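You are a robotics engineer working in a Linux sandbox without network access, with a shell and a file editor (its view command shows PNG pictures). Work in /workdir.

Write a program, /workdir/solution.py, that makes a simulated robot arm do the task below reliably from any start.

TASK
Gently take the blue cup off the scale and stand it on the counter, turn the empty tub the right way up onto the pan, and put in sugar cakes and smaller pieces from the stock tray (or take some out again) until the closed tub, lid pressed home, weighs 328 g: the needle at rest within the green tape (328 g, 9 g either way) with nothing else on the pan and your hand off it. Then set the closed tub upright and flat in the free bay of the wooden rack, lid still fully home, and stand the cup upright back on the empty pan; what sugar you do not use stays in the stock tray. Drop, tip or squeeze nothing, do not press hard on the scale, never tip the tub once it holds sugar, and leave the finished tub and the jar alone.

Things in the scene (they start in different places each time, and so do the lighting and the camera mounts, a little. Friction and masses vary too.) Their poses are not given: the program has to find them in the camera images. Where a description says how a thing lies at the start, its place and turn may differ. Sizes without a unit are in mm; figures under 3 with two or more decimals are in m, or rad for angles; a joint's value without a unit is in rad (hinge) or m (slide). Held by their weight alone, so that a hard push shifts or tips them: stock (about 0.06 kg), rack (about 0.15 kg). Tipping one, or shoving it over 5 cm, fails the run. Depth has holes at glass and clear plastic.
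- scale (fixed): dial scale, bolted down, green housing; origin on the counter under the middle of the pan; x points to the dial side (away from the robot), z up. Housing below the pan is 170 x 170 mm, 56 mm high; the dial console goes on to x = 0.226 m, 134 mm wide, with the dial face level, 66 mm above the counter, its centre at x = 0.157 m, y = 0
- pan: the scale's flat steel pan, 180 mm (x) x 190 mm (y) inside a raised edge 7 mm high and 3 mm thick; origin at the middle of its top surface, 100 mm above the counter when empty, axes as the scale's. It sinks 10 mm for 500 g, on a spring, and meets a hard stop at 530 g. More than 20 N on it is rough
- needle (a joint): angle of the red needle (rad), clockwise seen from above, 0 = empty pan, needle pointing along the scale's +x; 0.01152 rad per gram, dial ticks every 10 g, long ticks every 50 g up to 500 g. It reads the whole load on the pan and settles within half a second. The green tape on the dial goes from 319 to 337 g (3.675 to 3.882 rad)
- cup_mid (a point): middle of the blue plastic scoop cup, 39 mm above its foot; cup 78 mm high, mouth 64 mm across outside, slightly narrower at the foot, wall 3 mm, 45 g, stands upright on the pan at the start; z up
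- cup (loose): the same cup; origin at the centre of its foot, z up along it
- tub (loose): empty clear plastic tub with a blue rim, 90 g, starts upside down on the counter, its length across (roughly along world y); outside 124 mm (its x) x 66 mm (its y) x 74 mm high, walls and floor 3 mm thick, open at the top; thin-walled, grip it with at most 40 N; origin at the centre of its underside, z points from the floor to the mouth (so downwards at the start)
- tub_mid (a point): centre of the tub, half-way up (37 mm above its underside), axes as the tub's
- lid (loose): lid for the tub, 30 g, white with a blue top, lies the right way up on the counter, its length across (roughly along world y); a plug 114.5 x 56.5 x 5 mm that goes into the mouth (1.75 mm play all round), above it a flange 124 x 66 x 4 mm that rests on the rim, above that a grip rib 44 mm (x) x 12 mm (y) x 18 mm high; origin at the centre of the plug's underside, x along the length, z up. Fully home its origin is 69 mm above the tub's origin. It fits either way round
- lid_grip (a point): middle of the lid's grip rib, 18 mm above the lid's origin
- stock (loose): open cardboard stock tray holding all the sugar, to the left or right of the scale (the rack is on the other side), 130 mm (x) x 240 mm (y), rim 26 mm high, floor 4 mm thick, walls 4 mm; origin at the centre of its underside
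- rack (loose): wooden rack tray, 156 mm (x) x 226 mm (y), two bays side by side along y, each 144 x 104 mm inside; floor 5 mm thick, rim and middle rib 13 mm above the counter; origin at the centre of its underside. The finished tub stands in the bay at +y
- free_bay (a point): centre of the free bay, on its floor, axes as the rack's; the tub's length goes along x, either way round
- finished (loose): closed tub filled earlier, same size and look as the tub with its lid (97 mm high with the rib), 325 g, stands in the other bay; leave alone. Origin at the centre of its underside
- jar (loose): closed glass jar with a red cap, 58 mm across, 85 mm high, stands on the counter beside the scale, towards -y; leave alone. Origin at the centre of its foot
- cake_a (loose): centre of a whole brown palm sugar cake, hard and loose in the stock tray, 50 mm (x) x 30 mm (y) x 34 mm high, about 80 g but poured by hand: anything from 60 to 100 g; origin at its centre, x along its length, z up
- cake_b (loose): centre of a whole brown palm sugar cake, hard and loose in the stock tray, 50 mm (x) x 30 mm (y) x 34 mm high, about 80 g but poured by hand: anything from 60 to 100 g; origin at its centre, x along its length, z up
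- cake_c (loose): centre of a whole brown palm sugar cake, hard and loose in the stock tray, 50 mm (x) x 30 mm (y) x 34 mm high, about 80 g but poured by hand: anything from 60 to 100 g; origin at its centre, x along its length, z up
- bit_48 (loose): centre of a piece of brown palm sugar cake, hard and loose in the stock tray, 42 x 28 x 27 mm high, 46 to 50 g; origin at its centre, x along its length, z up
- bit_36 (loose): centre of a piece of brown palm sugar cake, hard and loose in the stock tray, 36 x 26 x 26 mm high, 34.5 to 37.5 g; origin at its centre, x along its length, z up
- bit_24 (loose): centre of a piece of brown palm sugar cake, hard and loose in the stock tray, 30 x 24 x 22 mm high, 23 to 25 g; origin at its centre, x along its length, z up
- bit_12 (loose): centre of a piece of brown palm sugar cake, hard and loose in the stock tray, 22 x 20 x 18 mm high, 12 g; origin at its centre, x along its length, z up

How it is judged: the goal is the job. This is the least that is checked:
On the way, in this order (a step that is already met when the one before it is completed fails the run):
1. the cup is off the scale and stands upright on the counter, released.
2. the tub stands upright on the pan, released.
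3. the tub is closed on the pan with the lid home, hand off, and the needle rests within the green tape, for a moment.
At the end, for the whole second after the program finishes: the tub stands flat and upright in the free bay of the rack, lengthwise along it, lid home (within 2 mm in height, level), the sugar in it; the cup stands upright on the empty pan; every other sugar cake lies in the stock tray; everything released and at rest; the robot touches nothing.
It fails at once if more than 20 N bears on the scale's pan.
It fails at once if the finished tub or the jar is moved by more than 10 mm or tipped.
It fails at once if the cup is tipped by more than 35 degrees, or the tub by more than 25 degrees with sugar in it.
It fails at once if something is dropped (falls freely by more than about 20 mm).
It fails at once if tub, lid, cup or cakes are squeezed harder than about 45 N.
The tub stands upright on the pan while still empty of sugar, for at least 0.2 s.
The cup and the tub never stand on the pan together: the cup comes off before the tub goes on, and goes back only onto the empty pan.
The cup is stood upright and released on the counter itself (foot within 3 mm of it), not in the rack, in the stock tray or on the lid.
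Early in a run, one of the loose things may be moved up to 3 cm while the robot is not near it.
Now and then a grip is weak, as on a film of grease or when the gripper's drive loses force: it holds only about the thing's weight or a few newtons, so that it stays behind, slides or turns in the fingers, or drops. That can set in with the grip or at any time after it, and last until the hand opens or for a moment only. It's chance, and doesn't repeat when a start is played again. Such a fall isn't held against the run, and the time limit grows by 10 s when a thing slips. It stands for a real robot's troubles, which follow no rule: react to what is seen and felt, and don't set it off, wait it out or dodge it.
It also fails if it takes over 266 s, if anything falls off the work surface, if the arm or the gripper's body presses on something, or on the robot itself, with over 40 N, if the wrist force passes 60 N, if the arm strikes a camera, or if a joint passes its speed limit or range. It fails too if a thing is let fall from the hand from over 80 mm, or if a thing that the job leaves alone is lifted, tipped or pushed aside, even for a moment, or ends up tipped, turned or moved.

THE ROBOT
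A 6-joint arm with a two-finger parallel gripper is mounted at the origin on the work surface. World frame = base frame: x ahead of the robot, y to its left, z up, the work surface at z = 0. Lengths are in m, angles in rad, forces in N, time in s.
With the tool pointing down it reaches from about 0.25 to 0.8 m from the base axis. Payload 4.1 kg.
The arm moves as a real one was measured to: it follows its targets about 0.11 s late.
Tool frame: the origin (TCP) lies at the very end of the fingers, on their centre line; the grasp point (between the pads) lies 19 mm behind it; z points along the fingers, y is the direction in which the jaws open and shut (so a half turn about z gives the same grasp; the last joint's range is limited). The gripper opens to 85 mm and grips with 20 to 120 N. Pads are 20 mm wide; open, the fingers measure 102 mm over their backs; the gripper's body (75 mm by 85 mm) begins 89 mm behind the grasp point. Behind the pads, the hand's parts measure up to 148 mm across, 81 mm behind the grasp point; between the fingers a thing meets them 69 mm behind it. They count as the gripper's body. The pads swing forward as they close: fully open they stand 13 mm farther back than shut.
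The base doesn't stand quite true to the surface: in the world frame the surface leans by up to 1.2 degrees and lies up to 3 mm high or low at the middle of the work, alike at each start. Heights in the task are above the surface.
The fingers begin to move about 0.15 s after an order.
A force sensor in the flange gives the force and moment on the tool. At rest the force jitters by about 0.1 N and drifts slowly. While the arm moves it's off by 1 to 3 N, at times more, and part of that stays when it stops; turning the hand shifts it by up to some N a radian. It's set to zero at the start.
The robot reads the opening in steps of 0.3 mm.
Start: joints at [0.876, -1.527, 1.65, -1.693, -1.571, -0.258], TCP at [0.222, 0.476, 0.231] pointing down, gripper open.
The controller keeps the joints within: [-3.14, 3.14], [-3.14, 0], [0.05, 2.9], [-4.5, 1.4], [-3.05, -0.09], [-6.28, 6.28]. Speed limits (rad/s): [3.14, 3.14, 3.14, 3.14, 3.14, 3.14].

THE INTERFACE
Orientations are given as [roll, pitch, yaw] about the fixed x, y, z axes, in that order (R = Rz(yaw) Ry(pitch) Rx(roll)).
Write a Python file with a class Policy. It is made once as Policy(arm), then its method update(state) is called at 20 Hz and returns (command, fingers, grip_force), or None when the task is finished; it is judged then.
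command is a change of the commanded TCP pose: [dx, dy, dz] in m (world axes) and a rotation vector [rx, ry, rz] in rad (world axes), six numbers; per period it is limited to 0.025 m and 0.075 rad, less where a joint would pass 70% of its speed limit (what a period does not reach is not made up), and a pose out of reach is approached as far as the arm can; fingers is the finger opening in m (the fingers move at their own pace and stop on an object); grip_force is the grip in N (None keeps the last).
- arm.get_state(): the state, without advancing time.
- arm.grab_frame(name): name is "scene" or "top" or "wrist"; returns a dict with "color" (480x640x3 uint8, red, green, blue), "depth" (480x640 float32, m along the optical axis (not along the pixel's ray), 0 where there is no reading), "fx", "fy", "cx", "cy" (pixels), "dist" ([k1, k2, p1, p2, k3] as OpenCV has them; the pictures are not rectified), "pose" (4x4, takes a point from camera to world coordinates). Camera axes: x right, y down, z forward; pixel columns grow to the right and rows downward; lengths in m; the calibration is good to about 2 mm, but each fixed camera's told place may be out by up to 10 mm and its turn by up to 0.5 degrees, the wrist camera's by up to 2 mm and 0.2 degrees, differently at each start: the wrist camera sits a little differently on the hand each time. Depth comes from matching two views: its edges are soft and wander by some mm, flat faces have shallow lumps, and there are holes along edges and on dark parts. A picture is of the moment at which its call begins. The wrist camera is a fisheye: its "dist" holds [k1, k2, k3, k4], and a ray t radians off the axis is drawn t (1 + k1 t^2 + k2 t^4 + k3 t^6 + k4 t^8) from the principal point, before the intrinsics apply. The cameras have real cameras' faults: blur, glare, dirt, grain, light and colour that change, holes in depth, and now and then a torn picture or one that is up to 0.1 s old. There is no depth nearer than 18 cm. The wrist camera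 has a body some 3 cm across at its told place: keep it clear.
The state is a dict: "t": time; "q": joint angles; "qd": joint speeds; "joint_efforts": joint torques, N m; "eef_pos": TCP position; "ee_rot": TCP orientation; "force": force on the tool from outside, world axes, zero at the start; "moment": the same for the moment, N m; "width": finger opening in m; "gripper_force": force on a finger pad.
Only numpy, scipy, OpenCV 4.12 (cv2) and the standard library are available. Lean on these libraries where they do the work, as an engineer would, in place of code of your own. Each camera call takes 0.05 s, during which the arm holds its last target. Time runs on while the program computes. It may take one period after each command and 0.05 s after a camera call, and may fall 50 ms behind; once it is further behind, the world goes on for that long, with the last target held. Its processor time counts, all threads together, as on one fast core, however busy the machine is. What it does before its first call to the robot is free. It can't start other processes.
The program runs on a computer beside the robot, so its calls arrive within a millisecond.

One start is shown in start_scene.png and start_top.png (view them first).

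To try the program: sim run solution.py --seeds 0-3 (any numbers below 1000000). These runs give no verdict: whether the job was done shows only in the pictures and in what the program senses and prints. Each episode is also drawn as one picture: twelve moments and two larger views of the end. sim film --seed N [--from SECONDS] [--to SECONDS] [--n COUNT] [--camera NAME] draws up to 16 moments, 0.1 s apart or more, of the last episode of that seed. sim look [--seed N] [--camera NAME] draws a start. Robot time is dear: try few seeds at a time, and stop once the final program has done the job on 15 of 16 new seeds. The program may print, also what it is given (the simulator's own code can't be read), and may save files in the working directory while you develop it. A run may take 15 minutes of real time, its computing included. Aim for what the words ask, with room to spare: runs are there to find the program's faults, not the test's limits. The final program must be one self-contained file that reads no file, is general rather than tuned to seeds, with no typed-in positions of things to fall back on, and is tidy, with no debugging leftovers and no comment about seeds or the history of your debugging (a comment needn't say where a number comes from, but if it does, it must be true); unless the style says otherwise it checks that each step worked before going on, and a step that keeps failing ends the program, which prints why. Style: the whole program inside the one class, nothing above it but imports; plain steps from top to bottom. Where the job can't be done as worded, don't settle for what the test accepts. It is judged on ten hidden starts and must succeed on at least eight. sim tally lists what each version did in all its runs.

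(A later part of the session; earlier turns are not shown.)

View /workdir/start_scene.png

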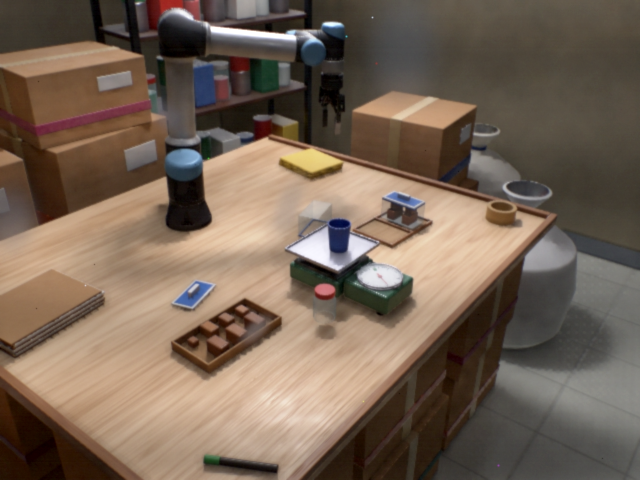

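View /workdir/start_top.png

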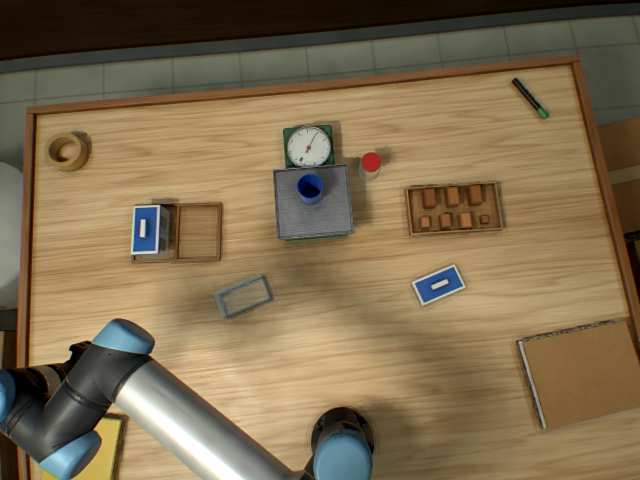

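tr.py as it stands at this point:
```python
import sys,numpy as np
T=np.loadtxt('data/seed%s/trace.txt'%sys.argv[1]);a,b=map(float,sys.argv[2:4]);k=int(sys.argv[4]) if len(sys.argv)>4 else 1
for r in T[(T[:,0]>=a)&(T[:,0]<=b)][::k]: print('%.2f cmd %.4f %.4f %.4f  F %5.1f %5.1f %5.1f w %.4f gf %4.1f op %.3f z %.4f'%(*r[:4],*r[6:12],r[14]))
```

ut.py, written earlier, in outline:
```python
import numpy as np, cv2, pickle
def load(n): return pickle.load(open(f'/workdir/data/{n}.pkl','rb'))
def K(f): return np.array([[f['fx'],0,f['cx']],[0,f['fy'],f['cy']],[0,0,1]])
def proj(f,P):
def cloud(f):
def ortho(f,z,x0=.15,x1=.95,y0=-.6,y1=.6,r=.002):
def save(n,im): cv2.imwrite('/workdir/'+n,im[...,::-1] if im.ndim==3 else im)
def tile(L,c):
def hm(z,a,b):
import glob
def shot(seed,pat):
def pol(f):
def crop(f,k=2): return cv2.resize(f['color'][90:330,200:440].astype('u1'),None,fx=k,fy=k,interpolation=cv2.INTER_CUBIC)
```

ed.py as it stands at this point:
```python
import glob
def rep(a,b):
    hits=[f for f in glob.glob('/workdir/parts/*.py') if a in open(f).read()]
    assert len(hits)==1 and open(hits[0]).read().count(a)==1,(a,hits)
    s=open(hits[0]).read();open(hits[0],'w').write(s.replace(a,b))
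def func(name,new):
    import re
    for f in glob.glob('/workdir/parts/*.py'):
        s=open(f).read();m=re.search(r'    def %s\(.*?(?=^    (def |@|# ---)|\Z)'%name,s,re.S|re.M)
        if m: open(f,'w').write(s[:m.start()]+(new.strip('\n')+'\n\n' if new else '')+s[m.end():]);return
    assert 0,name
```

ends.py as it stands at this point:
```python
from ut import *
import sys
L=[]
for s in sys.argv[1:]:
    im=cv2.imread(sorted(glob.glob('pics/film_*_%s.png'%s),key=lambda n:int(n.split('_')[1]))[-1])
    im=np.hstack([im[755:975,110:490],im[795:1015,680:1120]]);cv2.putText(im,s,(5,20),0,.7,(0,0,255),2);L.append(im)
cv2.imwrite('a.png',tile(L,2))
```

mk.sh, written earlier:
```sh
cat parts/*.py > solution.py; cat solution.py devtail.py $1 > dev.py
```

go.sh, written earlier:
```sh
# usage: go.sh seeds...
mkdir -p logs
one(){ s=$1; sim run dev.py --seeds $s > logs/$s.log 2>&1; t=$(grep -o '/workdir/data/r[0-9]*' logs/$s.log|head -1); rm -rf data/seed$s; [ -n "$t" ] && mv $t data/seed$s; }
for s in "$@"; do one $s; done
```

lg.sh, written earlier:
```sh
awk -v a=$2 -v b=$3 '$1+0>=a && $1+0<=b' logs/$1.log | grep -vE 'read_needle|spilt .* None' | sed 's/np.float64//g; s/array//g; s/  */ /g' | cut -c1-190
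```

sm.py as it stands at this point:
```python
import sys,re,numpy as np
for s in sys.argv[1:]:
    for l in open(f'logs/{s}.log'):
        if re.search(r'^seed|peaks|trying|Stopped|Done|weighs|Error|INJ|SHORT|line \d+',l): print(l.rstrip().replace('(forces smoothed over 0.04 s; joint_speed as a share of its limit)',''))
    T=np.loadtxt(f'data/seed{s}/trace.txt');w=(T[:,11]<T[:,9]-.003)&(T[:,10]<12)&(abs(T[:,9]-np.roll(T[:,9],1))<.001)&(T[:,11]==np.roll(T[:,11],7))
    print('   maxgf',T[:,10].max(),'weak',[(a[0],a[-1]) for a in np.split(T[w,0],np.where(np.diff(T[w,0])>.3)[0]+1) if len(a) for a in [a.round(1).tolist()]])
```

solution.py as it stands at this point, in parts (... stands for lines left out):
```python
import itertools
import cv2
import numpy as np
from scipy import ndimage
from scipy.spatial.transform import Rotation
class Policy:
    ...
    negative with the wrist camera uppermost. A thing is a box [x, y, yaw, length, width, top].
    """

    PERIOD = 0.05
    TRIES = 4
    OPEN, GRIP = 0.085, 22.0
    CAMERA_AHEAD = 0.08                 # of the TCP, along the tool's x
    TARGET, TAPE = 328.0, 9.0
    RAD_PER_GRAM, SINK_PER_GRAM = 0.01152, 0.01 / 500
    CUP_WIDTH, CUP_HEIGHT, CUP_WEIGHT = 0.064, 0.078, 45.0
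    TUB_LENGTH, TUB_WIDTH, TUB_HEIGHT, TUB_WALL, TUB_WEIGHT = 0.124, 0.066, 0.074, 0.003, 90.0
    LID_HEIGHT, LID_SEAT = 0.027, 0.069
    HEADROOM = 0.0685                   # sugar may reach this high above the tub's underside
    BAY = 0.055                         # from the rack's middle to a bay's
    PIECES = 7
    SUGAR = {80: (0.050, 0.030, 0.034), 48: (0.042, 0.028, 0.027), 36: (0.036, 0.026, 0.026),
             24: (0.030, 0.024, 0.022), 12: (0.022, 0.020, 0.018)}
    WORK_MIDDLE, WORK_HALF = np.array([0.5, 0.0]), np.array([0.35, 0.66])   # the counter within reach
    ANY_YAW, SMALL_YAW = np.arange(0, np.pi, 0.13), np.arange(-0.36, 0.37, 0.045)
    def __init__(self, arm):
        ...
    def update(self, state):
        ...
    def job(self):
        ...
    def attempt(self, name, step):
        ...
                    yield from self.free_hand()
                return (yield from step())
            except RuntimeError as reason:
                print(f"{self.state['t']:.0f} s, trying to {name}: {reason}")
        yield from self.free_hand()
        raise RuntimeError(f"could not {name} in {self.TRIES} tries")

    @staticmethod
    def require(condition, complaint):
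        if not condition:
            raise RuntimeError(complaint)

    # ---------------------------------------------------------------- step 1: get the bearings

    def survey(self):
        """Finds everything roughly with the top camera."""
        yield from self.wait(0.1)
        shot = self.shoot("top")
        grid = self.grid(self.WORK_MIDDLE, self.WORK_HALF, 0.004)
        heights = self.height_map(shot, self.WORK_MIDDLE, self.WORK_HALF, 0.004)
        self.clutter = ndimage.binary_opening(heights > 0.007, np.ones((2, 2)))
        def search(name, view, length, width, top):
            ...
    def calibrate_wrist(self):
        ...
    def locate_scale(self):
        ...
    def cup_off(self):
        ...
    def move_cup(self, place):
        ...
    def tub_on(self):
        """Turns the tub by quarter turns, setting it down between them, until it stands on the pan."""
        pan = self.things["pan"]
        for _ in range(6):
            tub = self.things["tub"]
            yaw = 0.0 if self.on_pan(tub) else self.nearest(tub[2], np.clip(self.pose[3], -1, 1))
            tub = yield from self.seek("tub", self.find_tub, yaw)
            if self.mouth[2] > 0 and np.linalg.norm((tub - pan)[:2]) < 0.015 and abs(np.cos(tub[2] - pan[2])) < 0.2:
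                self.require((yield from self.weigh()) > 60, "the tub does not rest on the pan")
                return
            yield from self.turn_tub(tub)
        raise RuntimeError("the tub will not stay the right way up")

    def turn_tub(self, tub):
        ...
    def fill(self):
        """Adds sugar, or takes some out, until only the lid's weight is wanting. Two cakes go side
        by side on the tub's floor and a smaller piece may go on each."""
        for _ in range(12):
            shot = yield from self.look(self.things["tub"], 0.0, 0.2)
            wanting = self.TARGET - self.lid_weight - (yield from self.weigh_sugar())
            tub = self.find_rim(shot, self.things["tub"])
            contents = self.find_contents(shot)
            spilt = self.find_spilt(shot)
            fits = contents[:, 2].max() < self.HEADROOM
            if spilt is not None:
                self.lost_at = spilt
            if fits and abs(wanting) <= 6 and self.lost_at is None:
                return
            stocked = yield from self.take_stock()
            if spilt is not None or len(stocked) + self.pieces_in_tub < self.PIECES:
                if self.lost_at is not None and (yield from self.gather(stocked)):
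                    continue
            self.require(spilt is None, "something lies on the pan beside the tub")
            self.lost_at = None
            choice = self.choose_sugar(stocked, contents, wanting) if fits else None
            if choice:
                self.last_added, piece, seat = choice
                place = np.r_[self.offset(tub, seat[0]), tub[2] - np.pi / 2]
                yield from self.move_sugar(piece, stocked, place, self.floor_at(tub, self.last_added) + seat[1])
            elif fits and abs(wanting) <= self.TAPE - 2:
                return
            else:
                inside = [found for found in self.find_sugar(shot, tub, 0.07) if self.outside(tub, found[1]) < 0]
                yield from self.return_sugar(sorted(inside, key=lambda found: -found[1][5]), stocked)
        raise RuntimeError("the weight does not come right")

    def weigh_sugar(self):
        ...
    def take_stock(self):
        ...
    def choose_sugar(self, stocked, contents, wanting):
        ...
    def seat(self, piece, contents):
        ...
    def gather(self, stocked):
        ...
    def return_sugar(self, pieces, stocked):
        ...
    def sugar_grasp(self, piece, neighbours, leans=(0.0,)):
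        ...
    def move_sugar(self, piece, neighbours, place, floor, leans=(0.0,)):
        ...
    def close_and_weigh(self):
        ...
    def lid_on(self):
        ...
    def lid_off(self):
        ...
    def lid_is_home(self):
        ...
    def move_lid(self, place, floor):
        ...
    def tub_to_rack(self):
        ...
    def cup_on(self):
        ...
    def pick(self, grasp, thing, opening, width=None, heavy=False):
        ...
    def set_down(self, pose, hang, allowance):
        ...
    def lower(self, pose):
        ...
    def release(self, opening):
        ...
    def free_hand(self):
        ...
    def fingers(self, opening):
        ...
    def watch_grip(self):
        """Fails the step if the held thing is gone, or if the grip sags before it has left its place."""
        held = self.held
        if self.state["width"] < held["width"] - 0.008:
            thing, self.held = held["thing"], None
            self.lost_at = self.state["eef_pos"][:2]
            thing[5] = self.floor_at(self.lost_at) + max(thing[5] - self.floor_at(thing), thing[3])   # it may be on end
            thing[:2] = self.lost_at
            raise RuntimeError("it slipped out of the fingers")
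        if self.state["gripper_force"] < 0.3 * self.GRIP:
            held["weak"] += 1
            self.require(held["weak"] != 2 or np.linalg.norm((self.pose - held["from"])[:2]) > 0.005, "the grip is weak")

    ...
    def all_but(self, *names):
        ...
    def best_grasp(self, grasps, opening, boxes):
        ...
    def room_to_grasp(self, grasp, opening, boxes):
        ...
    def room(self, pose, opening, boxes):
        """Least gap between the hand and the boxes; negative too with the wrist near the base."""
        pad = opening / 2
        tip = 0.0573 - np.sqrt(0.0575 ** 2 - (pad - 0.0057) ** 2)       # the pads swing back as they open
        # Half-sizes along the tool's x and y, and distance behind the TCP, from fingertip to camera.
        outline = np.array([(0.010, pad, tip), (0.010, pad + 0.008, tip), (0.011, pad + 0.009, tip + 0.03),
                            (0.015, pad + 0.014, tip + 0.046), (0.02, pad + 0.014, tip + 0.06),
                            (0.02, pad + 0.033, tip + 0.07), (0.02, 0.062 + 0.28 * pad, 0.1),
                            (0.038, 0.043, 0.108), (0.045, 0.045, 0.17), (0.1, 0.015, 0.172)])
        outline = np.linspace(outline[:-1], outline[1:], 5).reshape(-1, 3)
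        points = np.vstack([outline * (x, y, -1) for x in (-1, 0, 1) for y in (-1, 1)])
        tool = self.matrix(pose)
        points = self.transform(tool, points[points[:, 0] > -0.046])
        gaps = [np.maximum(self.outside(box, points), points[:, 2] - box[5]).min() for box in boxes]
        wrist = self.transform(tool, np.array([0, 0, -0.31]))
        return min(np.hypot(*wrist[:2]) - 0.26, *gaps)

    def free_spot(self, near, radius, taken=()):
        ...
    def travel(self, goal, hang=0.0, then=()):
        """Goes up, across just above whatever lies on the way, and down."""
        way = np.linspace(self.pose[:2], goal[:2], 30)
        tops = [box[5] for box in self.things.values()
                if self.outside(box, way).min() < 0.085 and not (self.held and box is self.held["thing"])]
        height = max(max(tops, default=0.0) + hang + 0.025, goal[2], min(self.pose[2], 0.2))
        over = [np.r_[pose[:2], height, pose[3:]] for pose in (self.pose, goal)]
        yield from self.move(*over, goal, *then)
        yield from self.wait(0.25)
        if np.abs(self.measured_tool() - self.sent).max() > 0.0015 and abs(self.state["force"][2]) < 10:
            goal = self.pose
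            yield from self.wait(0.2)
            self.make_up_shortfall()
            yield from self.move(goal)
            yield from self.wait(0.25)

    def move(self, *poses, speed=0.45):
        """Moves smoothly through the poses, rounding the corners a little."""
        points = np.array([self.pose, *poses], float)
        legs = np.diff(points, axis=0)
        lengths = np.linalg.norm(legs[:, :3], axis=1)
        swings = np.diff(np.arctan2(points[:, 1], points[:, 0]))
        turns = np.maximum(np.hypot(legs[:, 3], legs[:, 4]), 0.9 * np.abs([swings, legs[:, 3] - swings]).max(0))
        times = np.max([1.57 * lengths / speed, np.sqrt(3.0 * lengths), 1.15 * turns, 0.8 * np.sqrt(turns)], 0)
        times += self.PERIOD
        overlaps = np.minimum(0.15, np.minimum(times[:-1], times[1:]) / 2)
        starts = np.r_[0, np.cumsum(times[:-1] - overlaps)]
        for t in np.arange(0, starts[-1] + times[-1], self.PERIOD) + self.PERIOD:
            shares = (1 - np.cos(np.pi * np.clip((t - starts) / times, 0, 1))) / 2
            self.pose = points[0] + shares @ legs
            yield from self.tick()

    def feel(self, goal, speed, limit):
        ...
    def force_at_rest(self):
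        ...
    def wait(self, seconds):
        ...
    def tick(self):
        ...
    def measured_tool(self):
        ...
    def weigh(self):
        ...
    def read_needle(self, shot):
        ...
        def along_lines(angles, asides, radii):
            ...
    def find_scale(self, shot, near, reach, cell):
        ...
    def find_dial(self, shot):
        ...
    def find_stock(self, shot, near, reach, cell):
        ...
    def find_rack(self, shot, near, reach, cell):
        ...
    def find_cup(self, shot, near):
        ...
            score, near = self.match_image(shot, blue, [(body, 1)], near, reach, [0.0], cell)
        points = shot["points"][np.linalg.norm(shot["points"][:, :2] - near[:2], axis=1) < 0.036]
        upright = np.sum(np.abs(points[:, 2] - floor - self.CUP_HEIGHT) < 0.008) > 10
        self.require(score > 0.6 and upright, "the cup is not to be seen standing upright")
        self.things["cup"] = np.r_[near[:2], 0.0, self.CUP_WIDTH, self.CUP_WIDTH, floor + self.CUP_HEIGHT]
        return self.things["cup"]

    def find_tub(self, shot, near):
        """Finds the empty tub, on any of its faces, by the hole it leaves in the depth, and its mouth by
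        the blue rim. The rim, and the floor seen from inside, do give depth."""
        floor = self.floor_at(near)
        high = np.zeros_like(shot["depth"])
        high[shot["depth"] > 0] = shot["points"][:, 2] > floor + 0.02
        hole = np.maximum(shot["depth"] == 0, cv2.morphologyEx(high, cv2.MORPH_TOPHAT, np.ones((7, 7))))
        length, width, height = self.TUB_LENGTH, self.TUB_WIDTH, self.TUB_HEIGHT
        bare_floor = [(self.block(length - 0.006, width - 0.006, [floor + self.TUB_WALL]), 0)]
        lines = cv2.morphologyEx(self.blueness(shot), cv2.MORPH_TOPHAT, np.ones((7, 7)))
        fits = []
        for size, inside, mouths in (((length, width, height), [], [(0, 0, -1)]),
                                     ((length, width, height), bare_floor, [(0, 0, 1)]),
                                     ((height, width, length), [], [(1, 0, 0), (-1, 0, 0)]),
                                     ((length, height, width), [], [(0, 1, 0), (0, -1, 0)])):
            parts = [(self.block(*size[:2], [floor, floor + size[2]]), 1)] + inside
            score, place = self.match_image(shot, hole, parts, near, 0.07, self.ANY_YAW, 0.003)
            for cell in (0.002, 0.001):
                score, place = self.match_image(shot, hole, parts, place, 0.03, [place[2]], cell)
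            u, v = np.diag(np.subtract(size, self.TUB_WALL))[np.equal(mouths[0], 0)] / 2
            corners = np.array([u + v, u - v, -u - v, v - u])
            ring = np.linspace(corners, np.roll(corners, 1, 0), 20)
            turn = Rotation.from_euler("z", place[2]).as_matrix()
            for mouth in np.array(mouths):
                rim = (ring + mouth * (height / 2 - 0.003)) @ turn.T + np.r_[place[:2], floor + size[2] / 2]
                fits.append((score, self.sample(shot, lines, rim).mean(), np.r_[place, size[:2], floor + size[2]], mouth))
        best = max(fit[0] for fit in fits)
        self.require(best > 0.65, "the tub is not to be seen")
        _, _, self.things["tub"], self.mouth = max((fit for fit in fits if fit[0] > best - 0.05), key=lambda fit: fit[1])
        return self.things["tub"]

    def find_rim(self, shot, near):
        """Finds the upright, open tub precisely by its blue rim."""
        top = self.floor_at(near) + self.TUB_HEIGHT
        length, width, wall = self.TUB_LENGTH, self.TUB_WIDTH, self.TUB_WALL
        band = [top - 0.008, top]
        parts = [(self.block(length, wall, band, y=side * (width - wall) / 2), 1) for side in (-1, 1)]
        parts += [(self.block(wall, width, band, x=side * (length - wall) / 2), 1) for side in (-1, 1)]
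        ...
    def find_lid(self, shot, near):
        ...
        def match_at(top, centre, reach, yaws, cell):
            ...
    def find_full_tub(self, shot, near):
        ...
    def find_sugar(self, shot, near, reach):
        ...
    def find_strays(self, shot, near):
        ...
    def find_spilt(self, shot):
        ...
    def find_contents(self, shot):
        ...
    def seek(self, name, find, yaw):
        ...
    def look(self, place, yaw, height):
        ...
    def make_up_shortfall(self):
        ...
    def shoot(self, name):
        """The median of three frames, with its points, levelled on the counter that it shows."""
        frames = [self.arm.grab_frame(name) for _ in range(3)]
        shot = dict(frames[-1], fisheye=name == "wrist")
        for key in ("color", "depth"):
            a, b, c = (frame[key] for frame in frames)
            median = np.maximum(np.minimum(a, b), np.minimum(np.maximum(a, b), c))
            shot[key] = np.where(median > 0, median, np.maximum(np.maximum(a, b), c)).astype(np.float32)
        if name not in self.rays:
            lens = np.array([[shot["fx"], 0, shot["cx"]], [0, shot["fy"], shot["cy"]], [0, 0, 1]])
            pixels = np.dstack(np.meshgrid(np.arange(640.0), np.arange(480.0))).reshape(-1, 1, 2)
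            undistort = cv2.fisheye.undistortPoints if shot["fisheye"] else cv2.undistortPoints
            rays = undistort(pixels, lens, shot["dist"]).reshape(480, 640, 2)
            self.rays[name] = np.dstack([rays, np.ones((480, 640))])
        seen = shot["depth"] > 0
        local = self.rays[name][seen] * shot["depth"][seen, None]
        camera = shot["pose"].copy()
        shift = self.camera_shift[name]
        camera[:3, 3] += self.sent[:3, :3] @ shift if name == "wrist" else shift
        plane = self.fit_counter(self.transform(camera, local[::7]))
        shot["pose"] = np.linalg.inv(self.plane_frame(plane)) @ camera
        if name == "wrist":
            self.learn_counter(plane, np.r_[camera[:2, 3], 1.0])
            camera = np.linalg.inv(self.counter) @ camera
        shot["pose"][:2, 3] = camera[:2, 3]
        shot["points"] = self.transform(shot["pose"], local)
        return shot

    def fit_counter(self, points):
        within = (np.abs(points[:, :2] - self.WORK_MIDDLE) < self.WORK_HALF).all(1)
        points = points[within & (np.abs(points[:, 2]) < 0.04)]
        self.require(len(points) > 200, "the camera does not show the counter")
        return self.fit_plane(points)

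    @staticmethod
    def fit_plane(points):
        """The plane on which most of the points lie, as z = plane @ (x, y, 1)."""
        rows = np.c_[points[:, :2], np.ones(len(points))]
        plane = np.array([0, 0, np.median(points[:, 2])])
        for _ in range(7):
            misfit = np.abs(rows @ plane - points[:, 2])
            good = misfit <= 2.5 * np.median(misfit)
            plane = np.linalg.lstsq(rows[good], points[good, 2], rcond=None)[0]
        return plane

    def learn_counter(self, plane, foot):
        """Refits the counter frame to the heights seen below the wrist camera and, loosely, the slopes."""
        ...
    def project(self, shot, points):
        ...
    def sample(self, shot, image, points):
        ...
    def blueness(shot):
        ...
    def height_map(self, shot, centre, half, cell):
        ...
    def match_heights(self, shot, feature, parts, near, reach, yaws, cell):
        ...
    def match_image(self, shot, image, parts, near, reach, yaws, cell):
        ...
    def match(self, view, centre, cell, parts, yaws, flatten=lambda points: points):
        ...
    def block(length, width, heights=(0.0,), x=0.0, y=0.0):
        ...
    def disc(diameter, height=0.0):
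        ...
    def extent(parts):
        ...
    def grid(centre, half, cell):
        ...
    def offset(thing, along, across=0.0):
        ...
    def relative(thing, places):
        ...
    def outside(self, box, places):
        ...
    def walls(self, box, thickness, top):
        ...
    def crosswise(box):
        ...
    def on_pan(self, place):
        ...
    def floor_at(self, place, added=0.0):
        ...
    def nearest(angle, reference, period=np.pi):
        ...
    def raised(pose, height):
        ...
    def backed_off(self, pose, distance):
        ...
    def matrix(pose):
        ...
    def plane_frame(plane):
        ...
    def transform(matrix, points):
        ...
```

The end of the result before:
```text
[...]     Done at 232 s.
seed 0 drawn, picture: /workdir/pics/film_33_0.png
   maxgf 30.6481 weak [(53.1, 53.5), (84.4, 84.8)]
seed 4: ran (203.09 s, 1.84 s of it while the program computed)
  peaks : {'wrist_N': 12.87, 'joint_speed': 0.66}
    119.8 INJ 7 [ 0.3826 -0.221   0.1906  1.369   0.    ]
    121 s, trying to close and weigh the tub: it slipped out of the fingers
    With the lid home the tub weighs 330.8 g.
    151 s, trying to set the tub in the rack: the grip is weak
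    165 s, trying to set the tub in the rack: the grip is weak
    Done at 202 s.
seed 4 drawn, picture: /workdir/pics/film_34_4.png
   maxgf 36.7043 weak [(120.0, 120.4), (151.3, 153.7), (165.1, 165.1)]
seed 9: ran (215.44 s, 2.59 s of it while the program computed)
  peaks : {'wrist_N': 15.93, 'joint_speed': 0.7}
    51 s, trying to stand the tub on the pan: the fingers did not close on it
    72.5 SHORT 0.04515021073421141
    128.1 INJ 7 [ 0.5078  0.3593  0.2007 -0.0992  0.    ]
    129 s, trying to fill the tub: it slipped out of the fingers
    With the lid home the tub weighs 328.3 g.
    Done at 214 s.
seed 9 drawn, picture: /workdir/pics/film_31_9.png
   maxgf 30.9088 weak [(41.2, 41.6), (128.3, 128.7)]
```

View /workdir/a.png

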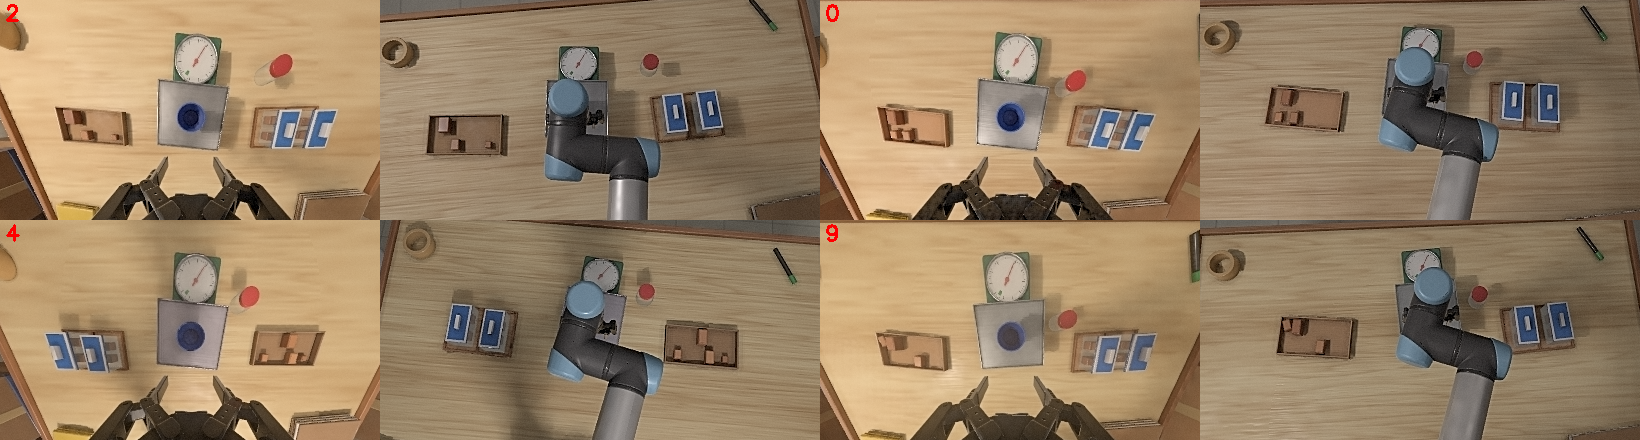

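```bash
cd /workdir; sh lg.sh 2 55 76; echo; sh lg.sh 9 39 82; echo; sh lg.sh 0 51 112; echo; sh lg.sh 4 120 145;  python3 tr.py 4 164.5 165.6; python3 tr.py 9 68.5 73 5
```

```text
 55.6 lower -> None pose [0.5325 0.0564 0.1492 1.4704 0.7854] w 0.0650 gf 24.7 
 59.0 find_tub 0.44 [0.5315 0.0596 1.4556 0.124 0.066 0.174 ]
 59.0 weigh -> 89.6359398948477 pose [0.4527 0.0584 0.2122 0. 0. ] w 0.0851 gf 0.0 
 60.4 weigh -> 89.7090139884462 pose [0.4515 0.0596 0.2 0. 0. ] w 0.0851 gf 0.0 
 60.4 find_rim 0.88 [0.5319 0.0588 1.4575 0.124 0.066 0.1722]
 60.4 find_spilt 0.88 [ 0.4947 -0.0136]
 63.4 find_stock 0.77 [ 0.4983 0.4336 -0.0805 0.13 0.24 0.04 ]
 66.4 find_strays 0.99 []
 69.1 find_strays 0.98 []
 71.6 find_strays 0.98 []
 72 s, trying to fill the tub: something lies on the pan beside the tub
 73.0 weigh -> 89.59255128869422 pose [0.4519 0.0588 0.2 0. 0. ] w 0.0851 gf 0.0 
 73.0 find_rim 0.88 [0.5319 0.0588 1.4578 0.124 0.066 0.1722]
 76.0 find_stock 0.78 [ 0.4983 0.4336 -0.08 0.13 0.24 0.04 ]
 76.0 choose_sugar 0.99 (80, ([0.5323, 0.4916, 3.0873, 0.05 , 0.03 , 0.0383, 0.034 ]), ((-0.023000000000000007), (0.003)))

 39.5 pick -> None pose [ 0.3391 0.2953 0.06 -1.4946 -0.7854] w 0.0650 gf 24.4 
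 43.1 lower -> None pose [ 0.3599 0.0021 0.1072 -1.5708 0.7854] w 0.0653 gf 24.4 
 45.4 find_tub 0.89 [ 0.3623 -0.0556 1.6092 0.124 0.074 0.066 ]
 46.8 find_tub 0.86 [ 0.3621 -0.0479 1.6121 0.124 0.074 0.066 ]
 51 s, trying to stand the tub on the pan: the fingers did not close on it
 53.6 find_tub 0.86 [ 0.3611 -0.0476 1.6035 0.124 0.066 0.074 ]
 58.3 pick -> None pose [ 0.3611 -0.0476 0.06 -1.5381 -0.7854] w 0.0650 gf 24.7 
 65.0 lower -> None pose [ 0.36 0.0019 0.0677 -1.5708 0.7854] w 0.0650 gf 24.7 
 67.4 find_tub 0.64 [0.362 0.0055 1.5599 0.074 0.066 0.124 ]
 72.5 SHORT 0.04515021073421141
 75.7 pick -> None pose [ 0.3619 -0.0085 0.069 1.5599 -0.7854] w 0.0650 gf 24.4 

 52.0 pick -> None pose [ 0.3131 0.0738 0.069 -1.5739 -0.7854] w 0.0648 gf 24.4 
 54 s, trying to stand the tub on the pan: it slipped out of the fingers
 60.5 find_tub 0.97 [0.2495 0.0741 0.0188 0.124 0.074 0.066 ]
 62.0 find_tub 0.99 [0.2497 0.0738 0.0074 0.124 0.074 0.066 ]
 67.8 pick -> None pose [ 0.2897 0.0741 0.052 -3.1342 -0.7854] w 0.0725 gf 25.5 
 75.5 lower -> None pose [ 0.3121 0.0499 0.1026 -1.5708 0.7854] w 0.0725 gf 25.7 
 77.8 find_tub 0.64 [0.314 0.0583 3.1203 0.074 0.066 0.124 ]
 83.2 pick -> None pose [ 0.314 0.0583 0.103 -0.0213 0. ] w 0.0648 gf 24.7 
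 84.2 INJ 5 [ 0.3133 0.0589 0.139 -0.5423 0. ]
 84 s, trying to stand the tub on the pan: the grip is weak
 85 s, trying to stand the tub on the pan: it slipped out of the fingers
 87.2 find_tub 0.64 [0.3115 0.0622 2.587 0.074 0.066 0.124 ]
 91.6 pick -> None pose [ 0.3115 0.0622 0.103 -0.5546 0. ] w 0.0653 gf 24.3 
 101.2 lower -> None pose [ 0.312 0.0601 0.0946 -1.5708 0. ] w 0.0653 gf 24.3 
 103.1 find_tub 0.57 [0.3113 0.0616 1.5168 0.074 0.066 0.124 ]
 107.8 pick -> None pose [ 0.3121 0.0756 0.069 -1.6247 -0.7854] w 0.0648 gf 24.4 

 121 s, trying to close and weigh the tub: it slipped out of the fingers
 126.3 find_lid 0.37 [ 0.3826 -0.2103 1.3596 0.124 0.066 0.027 ]
 127.7 find_lid 0.96 [ 0.3827 -0.2104 1.364 0.124 0.066 0.027 ]
 132.0 pick -> None pose [ 0.3827 -0.2104 0.021 1.364 0. ] w 0.0103 gf 24.8 
 136.8 lower -> None pose [0.5647 0.0304 0.1729 1.4657 0. ] w 0.0103 gf 24.9 
 139.7 find_lid 0.97 [0.5646 0.0305 1.467 0.124 0.066 0.1895]
 139.7 weigh -> 330.8421495134371 pose [0.4847 0.0304 0.2279 0. 0. ] w 0.0280 gf 0.0 
 140.8 lid_is_home 0.78 True
 140.8 lid_is_home 0.78 True
 143.0 find_rack 0.83 [ 0.5117 0.4014 -0.0193 0.156 0.226 0.013 ]
164.54 cmd 0.5652 0.0305 0.1234  F   1.2  -0.2   0.2 w 0.0799 gf  0.0 op 0.051 z 0.1201
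164.59 cmd 0.5652 0.0305 0.1234  F   1.3  -0.1   0.4 w 0.0799 gf  0.0 op 0.051 z 0.1201
164.64 cmd 0.5652 0.0305 0.1234  F   1.5   0.2   0.4 w 0.0799 gf  0.0 op 0.051 z 0.1201
164.69 cmd 0.5652 0.0305 0.1234  F   1.6   0.0   0.5 w 0.0799 gf  0.0 op 0.051 z 0.1201
164.74 cmd 0.5652 0.0305 0.1234  F   1.4  -0.0   0.3 w 0.0740 gf  0.0 op 0.051 z 0.1201
164.79 cmd 0.5652 0.0305 0.1234  F   1.6  -0.3   0.3 w 0.0666 gf  0.0 op 0.051 z 0.1201
164.84 cmd 0.5652 0.0305 0.1234  F   1.2  -0.2   0.8 w 0.0650 gf 30.9 op 0.051 z 0.1201
164.89 cmd 0.5652 0.0305 0.1234  F   1.0  -0.2   0.6 w 0.0650 gf 30.9 op 0.051 z 0.1201
164.94 cmd 0.5652 0.0305 0.1245  F   1.1  -0.0   0.7 w 0.0650 gf 30.9 op 0.051 z 0.1201
164.99 cmd 0.5652 0.0305 0.1274  F   1.3   0.0  -0.0 w 0.0650 gf 30.9 op 0.051 z 0.1201
165.04 cmd 0.5652 0.0305 0.1305  F   1.9  -0.3  -1.8 w 0.0653 gf 27.7 op 0.051 z 0.1205
165.09 cmd 0.5652 0.0305 0.1323  F   1.7  -0.5  -1.3 w 0.0658 gf  4.7 op 0.051 z 0.1219
165.14 cmd 0.5652 0.0305 0.1323  F   1.2  -0.5  -0.4 w 0.0658 gf  4.1 op 0.051 z 0.1242
165.19 cmd 0.5652 0.0305 0.1323  F   0.7  -0.7  -2.1 w 0.0648 gf 36.3 op 0.051 z 0.1264
165.24 cmd 0.5652 0.0305 0.1323  F   1.1  -0.3  -2.1 w 0.0648 gf 36.3 op 0.051 z 0.1278
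165.29 cmd 0.5652 0.0305 0.1323  F   1.5  -0.4  -2.9 w 0.0648 gf 36.3 op 0.051 z 0.1284
165.34 cmd 0.5652 0.0305 0.1323  F   1.6  -0.5  -2.8 w 0.0648 gf 36.3 op 0.051 z 0.1287
165.39 cmd 0.5652 0.0305 0.1316  F   1.6  -0.5  -2.8 w 0.0648 gf 36.2 op 0.051 z 0.1287
165.44 cmd 0.5652 0.0305 0.1309  F   1.5  -0.3  -2.7 w 0.0648 gf 36.2 op 0.051 z 0.1288
165.49 cmd 0.5652 0.0305 0.1302  F   1.4  -0.3  -2.3 w 0.0648 gf 36.3 op 0.051 z 0.1285
165.54 cmd 0.5652 0.0305 0.1295  F   1.7  -0.4  -1.9 w 0.0648 gf 36.3 op 0.051 z 0.1281
165.59 cmd 0.5652 0.0305 0.1288  F   0.7  -0.8  -1.7 w 0.0648 gf 36.3 op 0.051 z 0.1275
68.52 cmd 0.3602 0.0804 0.1640  F  -4.6  -0.4  -0.6 w 0.0851 gf  0.0 op 0.085 z 0.1585
68.77 cmd 0.3603 0.0703 0.1640  F  -4.5  -1.3  -1.6 w 0.0851 gf  0.0 op 0.085 z 0.1585
69.02 cmd 0.3604 0.0583 0.1640  F  -3.6  -1.9  -1.1 w 0.0851 gf  0.0 op 0.085 z 0.1586
69.27 cmd 0.3606 0.0451 0.1640  F  -4.1  -1.7  -0.7 w 0.0851 gf  0.0 op 0.085 z 0.1587
69.52 cmd 0.3607 0.0310 0.1640  F  -4.5  -1.5  -0.7 w 0.0851 gf  0.0 op 0.085 z 0.1587
69.77 cmd 0.3609 0.0168 0.1640  F  -3.6  -1.7  -0.5 w 0.0851 gf  0.0 op 0.085 z 0.1585
70.02 cmd 0.3610 0.0031 0.1640  F  -1.9  -1.8  -0.7 w 0.0851 gf  0.0 op 0.085 z 0.1581
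70.27 cmd 0.3612 -0.0095 0.1640  F  -1.0  -0.6  -1.4 w 0.0851 gf  0.0 op 0.085 z 0.1583
70.52 cmd 0.3613 -0.0205 0.1640  F  -0.9  -0.9  -0.5 w 0.0851 gf  0.0 op 0.085 z 0.1588
70.77 cmd 0.3614 -0.0294 0.1640  F  -1.0  -0.4  -1.0 w 0.0851 gf  0.0 op 0.085 z 0.1590
71.02 cmd 0.3615 -0.0359 0.1640  F   0.2   0.6  -1.5 w 0.0851 gf  0.0 op 0.085 z 0.1591
71.27 cmd 0.3615 -0.0395 0.1640  F  -0.2  -0.1  -0.5 w 0.0851 gf  0.0 op 0.085 z 0.1591
71.52 cmd 0.3615 -0.0403 0.1376  F  -0.1   0.5   1.1 w 0.0851 gf  0.0 op 0.085 z 0.1549
71.77 cmd 0.3616 -0.0381 0.0914  F   0.2   0.2  -2.0 w 0.0851 gf  0.0 op 0.085 z 0.1124
72.02 cmd 0.3616 -0.0297 0.0812  F  -1.0  -0.1  -1.9 w 0.0851 gf  0.0 op 0.085 z 0.0800
72.27 cmd 0.3616 -0.0297 0.0812  F  -0.3   0.1  -0.5 w 0.0851 gf  0.0 op 0.085 z 0.0763
72.52 cmd 0.3615 -0.0283 0.0810  F  -0.2   0.0  -1.1 w 0.0851 gf  0.0 op 0.085 z 0.0763
72.77 cmd 0.3616 -0.0297 0.0812  F   0.2  -0.2  -0.8 w 0.0851 gf  0.0 op 0.085 z 0.0765
```

```bash
cd /workdir; python3 -c "
from ut import *
F=[shot(2,'060*wrist'),shot(9,'046*wrist'),shot(9,'053*wrist'),shot(0,'06[12]*wrist')]
save('a.png',tile([crop(f) for f in F]+[dcrop(f,0,.2) for f in F],4))
p=pol(F[0]);print(p.find_spilt(F[0]))"
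```

View /workdir/a.png

```text
None
```

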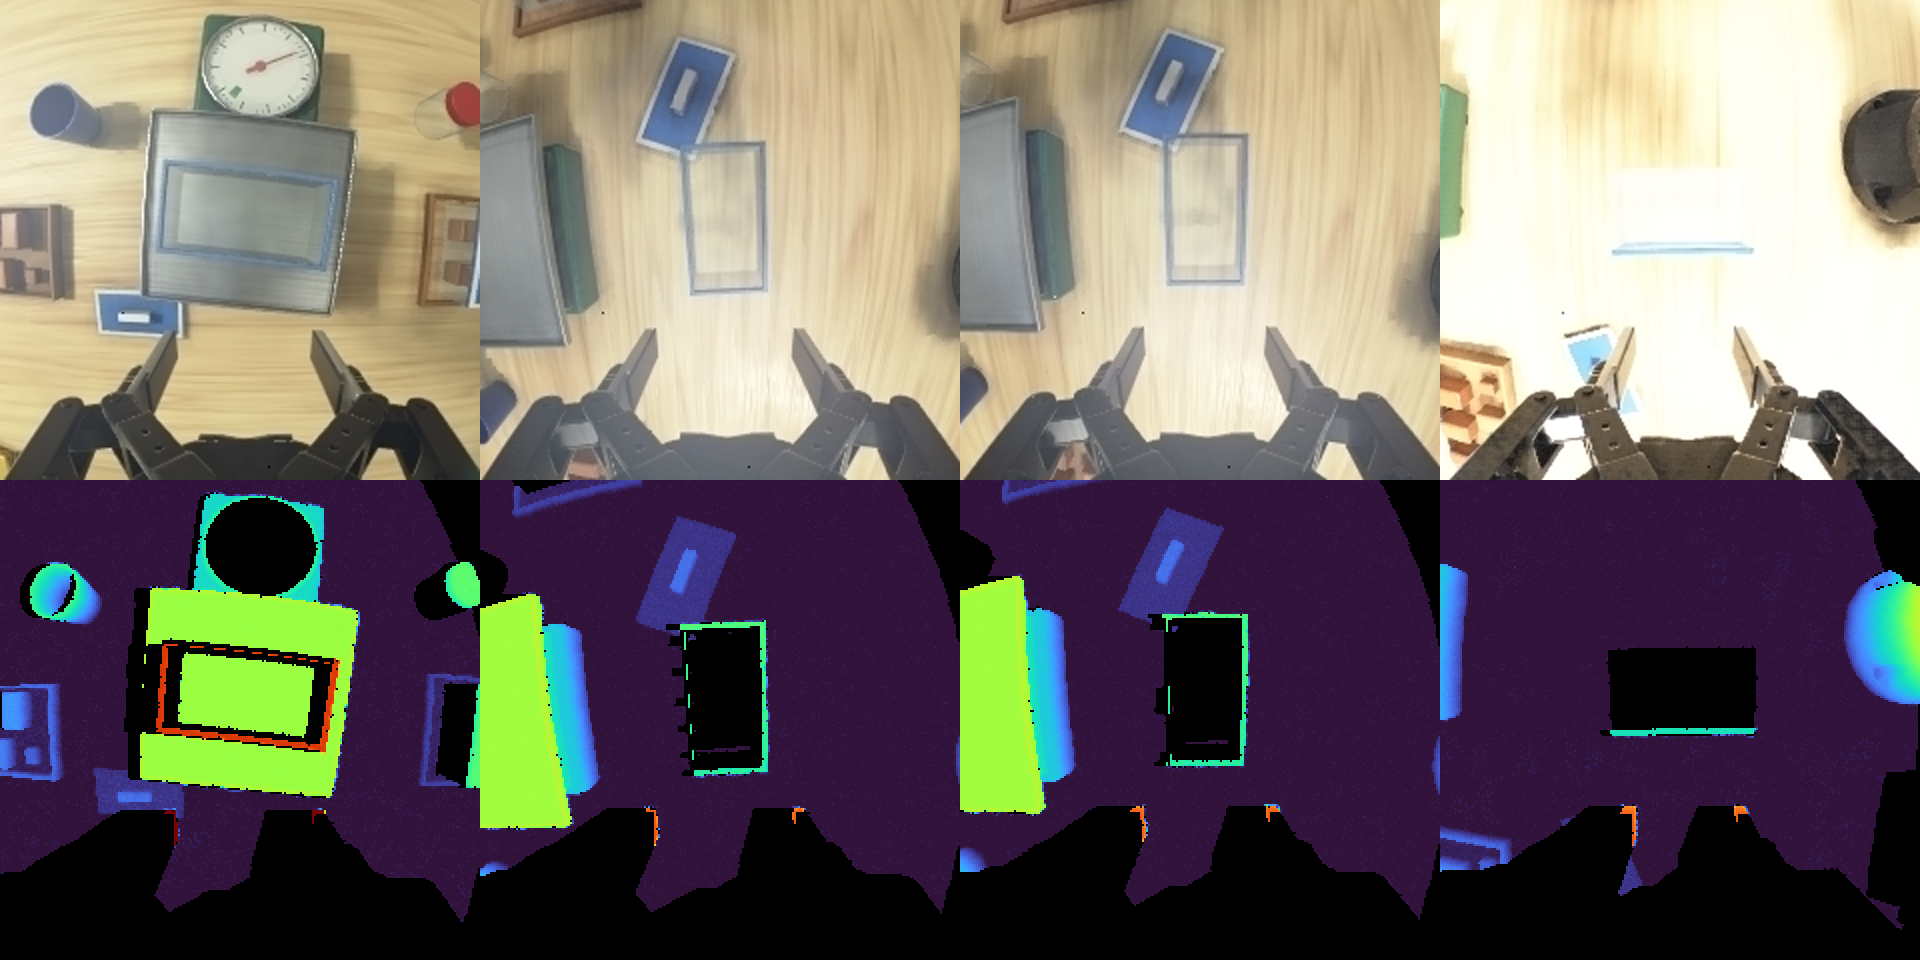

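```bash
cd /workdir; python3 - <<'E'
from ed import *
func('find_tub','''
    def find_tub(self, shot, near):
        """Finds the empty tub, on any of its faces, by the hole it leaves in the depth. The floor seen
        from inside may give depth. So does the rim, unless it is underneath, which shows the mouth."""
        floor = self.floor_at(near)
        seen = shot["depth"] > 0
        high = np.zeros_like(shot["depth"])
        high[seen] = shot["points"][:, 2] > floor + 0.02
        thin = cv2.morphologyEx(high, cv2.MORPH_TOPHAT, np.ones((7, 7)))
        hole, thin_points = np.maximum(~seen, thin), shot["points"][thin[seen] > 0]
        length, width, height = self.TUB_LENGTH, self.TUB_WIDTH, self.TUB_HEIGHT
        bare_floor = [(self.block(length - 0.006, width - 0.006, [floor + self.TUB_WALL]), 0)]
        fits = []
        for size, inside, mouths in (((length, width, height), [], [(0, 0, -1), (0, 0, 1)]),
                                     ((length, width, height), bare_floor, [(0, 0, 1)]),
                                     ((height, width, length), [], [(1, 0, 0), (-1, 0, 0)]),
                                     ((length, height, width), [], [(0, 1, 0), (0, -1, 0)])):
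            parts = [(self.block(*size[:2], [floor, floor + size[2]]), 1)] + inside
            score, place = self.match_image(shot, hole, parts, near, 0.07, self.ANY_YAW, 0.003)
            for cell in (0.002, 0.001):
                score, place = self.match_image(shot, hole, parts, place, 0.03, [place[2]], cell)
            local = np.c_[self.relative(place, thin_points), thin_points[:, 2] - floor - size[2] / 2]
            beyond = np.abs(local) - np.array(size) / 2 + 0.001
            on_edge = (beyond.max(1) < 0.004) & (np.median(beyond, axis=1) > -0.004)
            for mouth in np.array(mouths):
                on_rim = 20 if mouth[2] < 0 else np.sum(on_edge & (local @ mouth > height / 2 - 0.006))
                fits.append((score, on_rim, np.r_[place, size[:2], floor + size[2]], mouth))
        best = max(fit[0] for fit in fits)
        self.require(best > 0.65, "the tub is not to be seen")
        likely = [fit for fit in fits if fit[0] > best - 0.08]
        _, _, self.things["tub"], self.mouth = max(likely, key=lambda fit: fit[1])
        return self.things["tub"]
''')
rep('''        """The median of three frames, with its points, levelled on the counter that it shows."""
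        frames = [self.arm.grab_frame(name) for _ in range(3)]
''','''        """The median of five frames, with its points, levelled on the counter that it shows.
        Depth counts where two frames or more have it."""
        frames = [self.arm.grab_frame(name) for _ in range(5)]
''')
rep('''        for key in ("color", "depth"):
            a, b, c = (frame[key] for frame in frames)
            median = np.maximum(np.minimum(a, b), np.minimum(np.maximum(a, b), c))
            shot[key] = np.where(median > 0, median, np.maximum(np.maximum(a, b), c)).astype(np.float32)
''','''        shot["color"] = np.float32(self.ranked([frame["color"] for frame in frames])[2])
        depths = self.ranked([frame["depth"] for frame in frames])
        shot["depth"] = np.where(depths[1] > 0, depths[2], depths[3])
''')
rep('''    def fit_counter(''','''    @staticmethod
    def ranked(images):
        """Sorts a few images pixel by pixel, much faster than np.sort does."""
        for i, j in itertools.combinations(range(len(images)), 2):
            images[i], images[j] = np.minimum(images[i], images[j]), np.maximum(images[i], images[j])
        return images

    def fit_counter(''')
rep('''        swings = np.diff(np.arctan2(points[:, 1], points[:, 0]))
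        turns = np.maximum(np.hypot(legs[:, 3], legs[:, 4]), 0.9 * np.abs([swings, legs[:, 3] - swings]).max(0))
''','''        x, y, _, yaw, lean = np.linspace(points[:-1], points[1:], 9).T
        wrist = x + 1j * y + self.WRIST_BEHIND * np.sin(lean) * np.exp(1j * yaw)
        base = np.angle(wrist) - np.arcsin(np.minimum(self.WRIST_ASIDE / np.abs(wrist), 1))
        joint_turns = 8 * np.abs(np.diff([base, yaw - base])).max((0, 2))       # first and last joints
        turns = np.maximum(np.hypot(legs[:, 3], legs[:, 4]), 0.85 * joint_turns)
''')
rep('np.array([0, 0, -0.31])','np.array([0, 0, -self.WRIST_BEHIND])')
rep('''    TARGET, TAPE''','''    WRIST_BEHIND, WRIST_ASIDE = 0.31, 0.133     # behind the TCP, and out of the arm's plane
    TARGET, TAPE''')
rep('''        yield from self.move(*over, goal, *then)
''','''        if abs(goal[3] - self.pose[3]) > 1.8 and not self.held:     # turn upright, to keep the wrist from the base
            over = [over[0], *(pose * (1, 1, 1, 1, 0) for pose in over), over[1]]
        yield from self.move(*over, goal, *then)
''')
rep('''            spilt = self.find_spilt(shot)
''','''            spilt = None if self.lost_at is None else self.find_spilt(shot)
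''')
rep('''                self.require((yield from self.weigh()) > 60, "the tub does not rest on the pan")
''','''                self.require((yield from self.weigh()) > 60, "the tub does not rest on the pan")
                self.lost_at = None
''')
rep('held["weak"] != 2','held["weak"] != 3');rep('TRIES = 4','TRIES = 5')
E
sh mk.sh; python3 -c "
from ut import *
for s in (0,2,9,4,1,11):
  for l in open(f'logs/{s}.log'):
    w=l.split()
    if len(w)>2 and w[1]=='find_tub':
        f=shot(s,'%05.1f*wrist'%float(w[0]));p=pol(f)
        try: print(s,w[0],p.find_tub(f,f['pose'][:2,3]),p.mouth)
        except RuntimeError as e: print(e)
"; sh go.sh 5 6 7 10; python3 sm.py 5 6 7 10; python3 ends.py 5 6 7 10
```

View /workdir/a.png

```text
0 32.5 [ 0.4181 -0.0904  2.2815  0.124   0.066   0.074 ] [ 0  0 -1]
0 47.2 [0.313  0.0598 1.5674 0.074  0.066  0.124 ] [1 0 0]
0 60.5 [0.2495 0.0741 0.0188 0.124  0.074  0.066 ] [0 1 0]
0 62.0 [0.2497 0.0738 3.1487 0.124  0.074  0.066 ] [ 0 -1  0]
0 77.8 [0.314  0.0583 3.1202 0.074  0.066  0.124 ] [1 0 0]
0 87.2 [0.3114 0.0621 2.589  0.074  0.066  0.124 ] [1 0 0]
0 103.1 [0.3113 0.0616 1.5169 0.074  0.066  0.124 ] [1 0 0]
0 118.0 [ 0.5868 -0.0061  1.4423  0.124   0.066   0.174 ] [0 0 1]
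2 33.6 [ 0.3064 -0.2968  1.0949  0.124   0.066   0.074 ] [ 0  0 -1]
2 42.7 [ 0.3155 -0.1176  1.1823  0.124   0.066   0.074 ] [ 0  0 -1]
2 44.2 [ 0.3212 -0.0917  1.2448  0.074   0.066   0.124 ] [-1  0  0]
2 59.0 [0.5315 0.0597 1.4563 0.124  0.066  0.174 ] [0 0 1]
9 33.8 [0.3391 0.2957 1.6404 0.124  0.066  0.074 ] [ 0  0 -1]
9 34.8 [0.3391 0.2953 1.647  0.124  0.066  0.074 ] [ 0  0 -1]
9 45.4 [ 0.3614 -0.0498  1.6131  0.124   0.066   0.074 ] [0 0 1]
9 46.8 [ 0.3611 -0.048   1.6102  0.124   0.066   0.074 ] [0 0 1]
9 53.6 [ 0.3611 -0.0476  1.6033  0.124   0.066   0.074 ] [0 0 1]
9 67.4 [0.362  0.0054 1.5598 0.074  0.066  0.124 ] [-1  0  0]
9 85.8 [ 0.5912 -0.0364  1.6335  0.124   0.066   0.174 ] [0 0 1]
4 32.9 [0.4003 0.2193 2.1292 0.124  0.066  0.074 ] [ 0  0 -1]
4 47.0 [0.309  0.0628 1.5784 0.074  0.066  0.124 ] [1 0 0]
4 62.0 [0.5644 0.031  1.4653 0.124  0.066  0.174 ] [0 0 1]
1 32.9 [0.3592 0.1867 1.819  0.124  0.066  0.074 ] [ 0  0 -1]
1 45.0 [0.3208 0.0309 1.5671 0.074  0.066  0.124 ] [1 0 0]
1 57.1 [0.5427 0.1213 1.673  0.124  0.066  0.174 ] [0 0 1]
11 34.1 [0.3882 0.199  1.5192 0.124  0.066  0.074 ] [ 0  0 -1]
11 44.9 [ 0.3008 -0.0843  1.5735  0.124   0.066   0.074 ] [ 0  0 -1]
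11 56.3 [ 0.2991 -0.0833  1.5561  0.074   0.066   0.124 ] [-1  0  0]
11 68.4 [0.5225 0.0894 1.4461 0.124  0.066  0.174 ] [0 0 1]
seed 5: ran (190.42 s, 1.92 s of it while the program computed)
  peaks : {'wrist_N': 12.75, 'joint_speed': 0.49}
    136 s, trying to close and weigh the tub: the grip is weak
    With the lid home the tub weighs 326.4 g.
    Done at 189 s.
seed 5 drawn, picture: /workdir/pics/film_36_5.png
   maxgf 30.7452 weak [(136.2, 139.2)]
seed 6: ran (178.57 s, 2.02 s of it while the program computed)
  peaks : {'wrist_N': 12.75, 'joint_speed': 0.49}
    With the lid home the tub weighs 331.9 g.
    Done at 177 s.
seed 6 drawn, picture: /workdir/pics/film_37_6.png
   maxgf 31.0586 weak []
seed 7: ran (179.51 s, 1.76 s of it while the program computed)
  peaks : {'wrist_N': 14.78, 'joint_speed': 0.5}
    125 s, trying to close and weigh the tub: the grip is weak
    With the lid home the tub weighs 325.8 g.
    Done at 178 s.
seed 7 drawn, picture: /workdir/pics/film_38_7.png
   maxgf 30.2084 weak [(21.2, 27.3), (125.2, 128.1)]
seed 10: ran (209.35 s, 1.85 s of it while the program computed)
  peaks : {'wrist_N': 11.13, 'joint_speed': 0.5}
    9 s, trying to calibrate the wrist camera: the lid moved between the two pictures
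    With the lid home the tub weighs 326.5 g.
    171 s, trying to set the tub in the rack: its weight is not felt
    Done at 208 s.
seed 10 drawn, picture: /workdir/pics/film_35_10.png
   maxgf 31.0076 weak []
```

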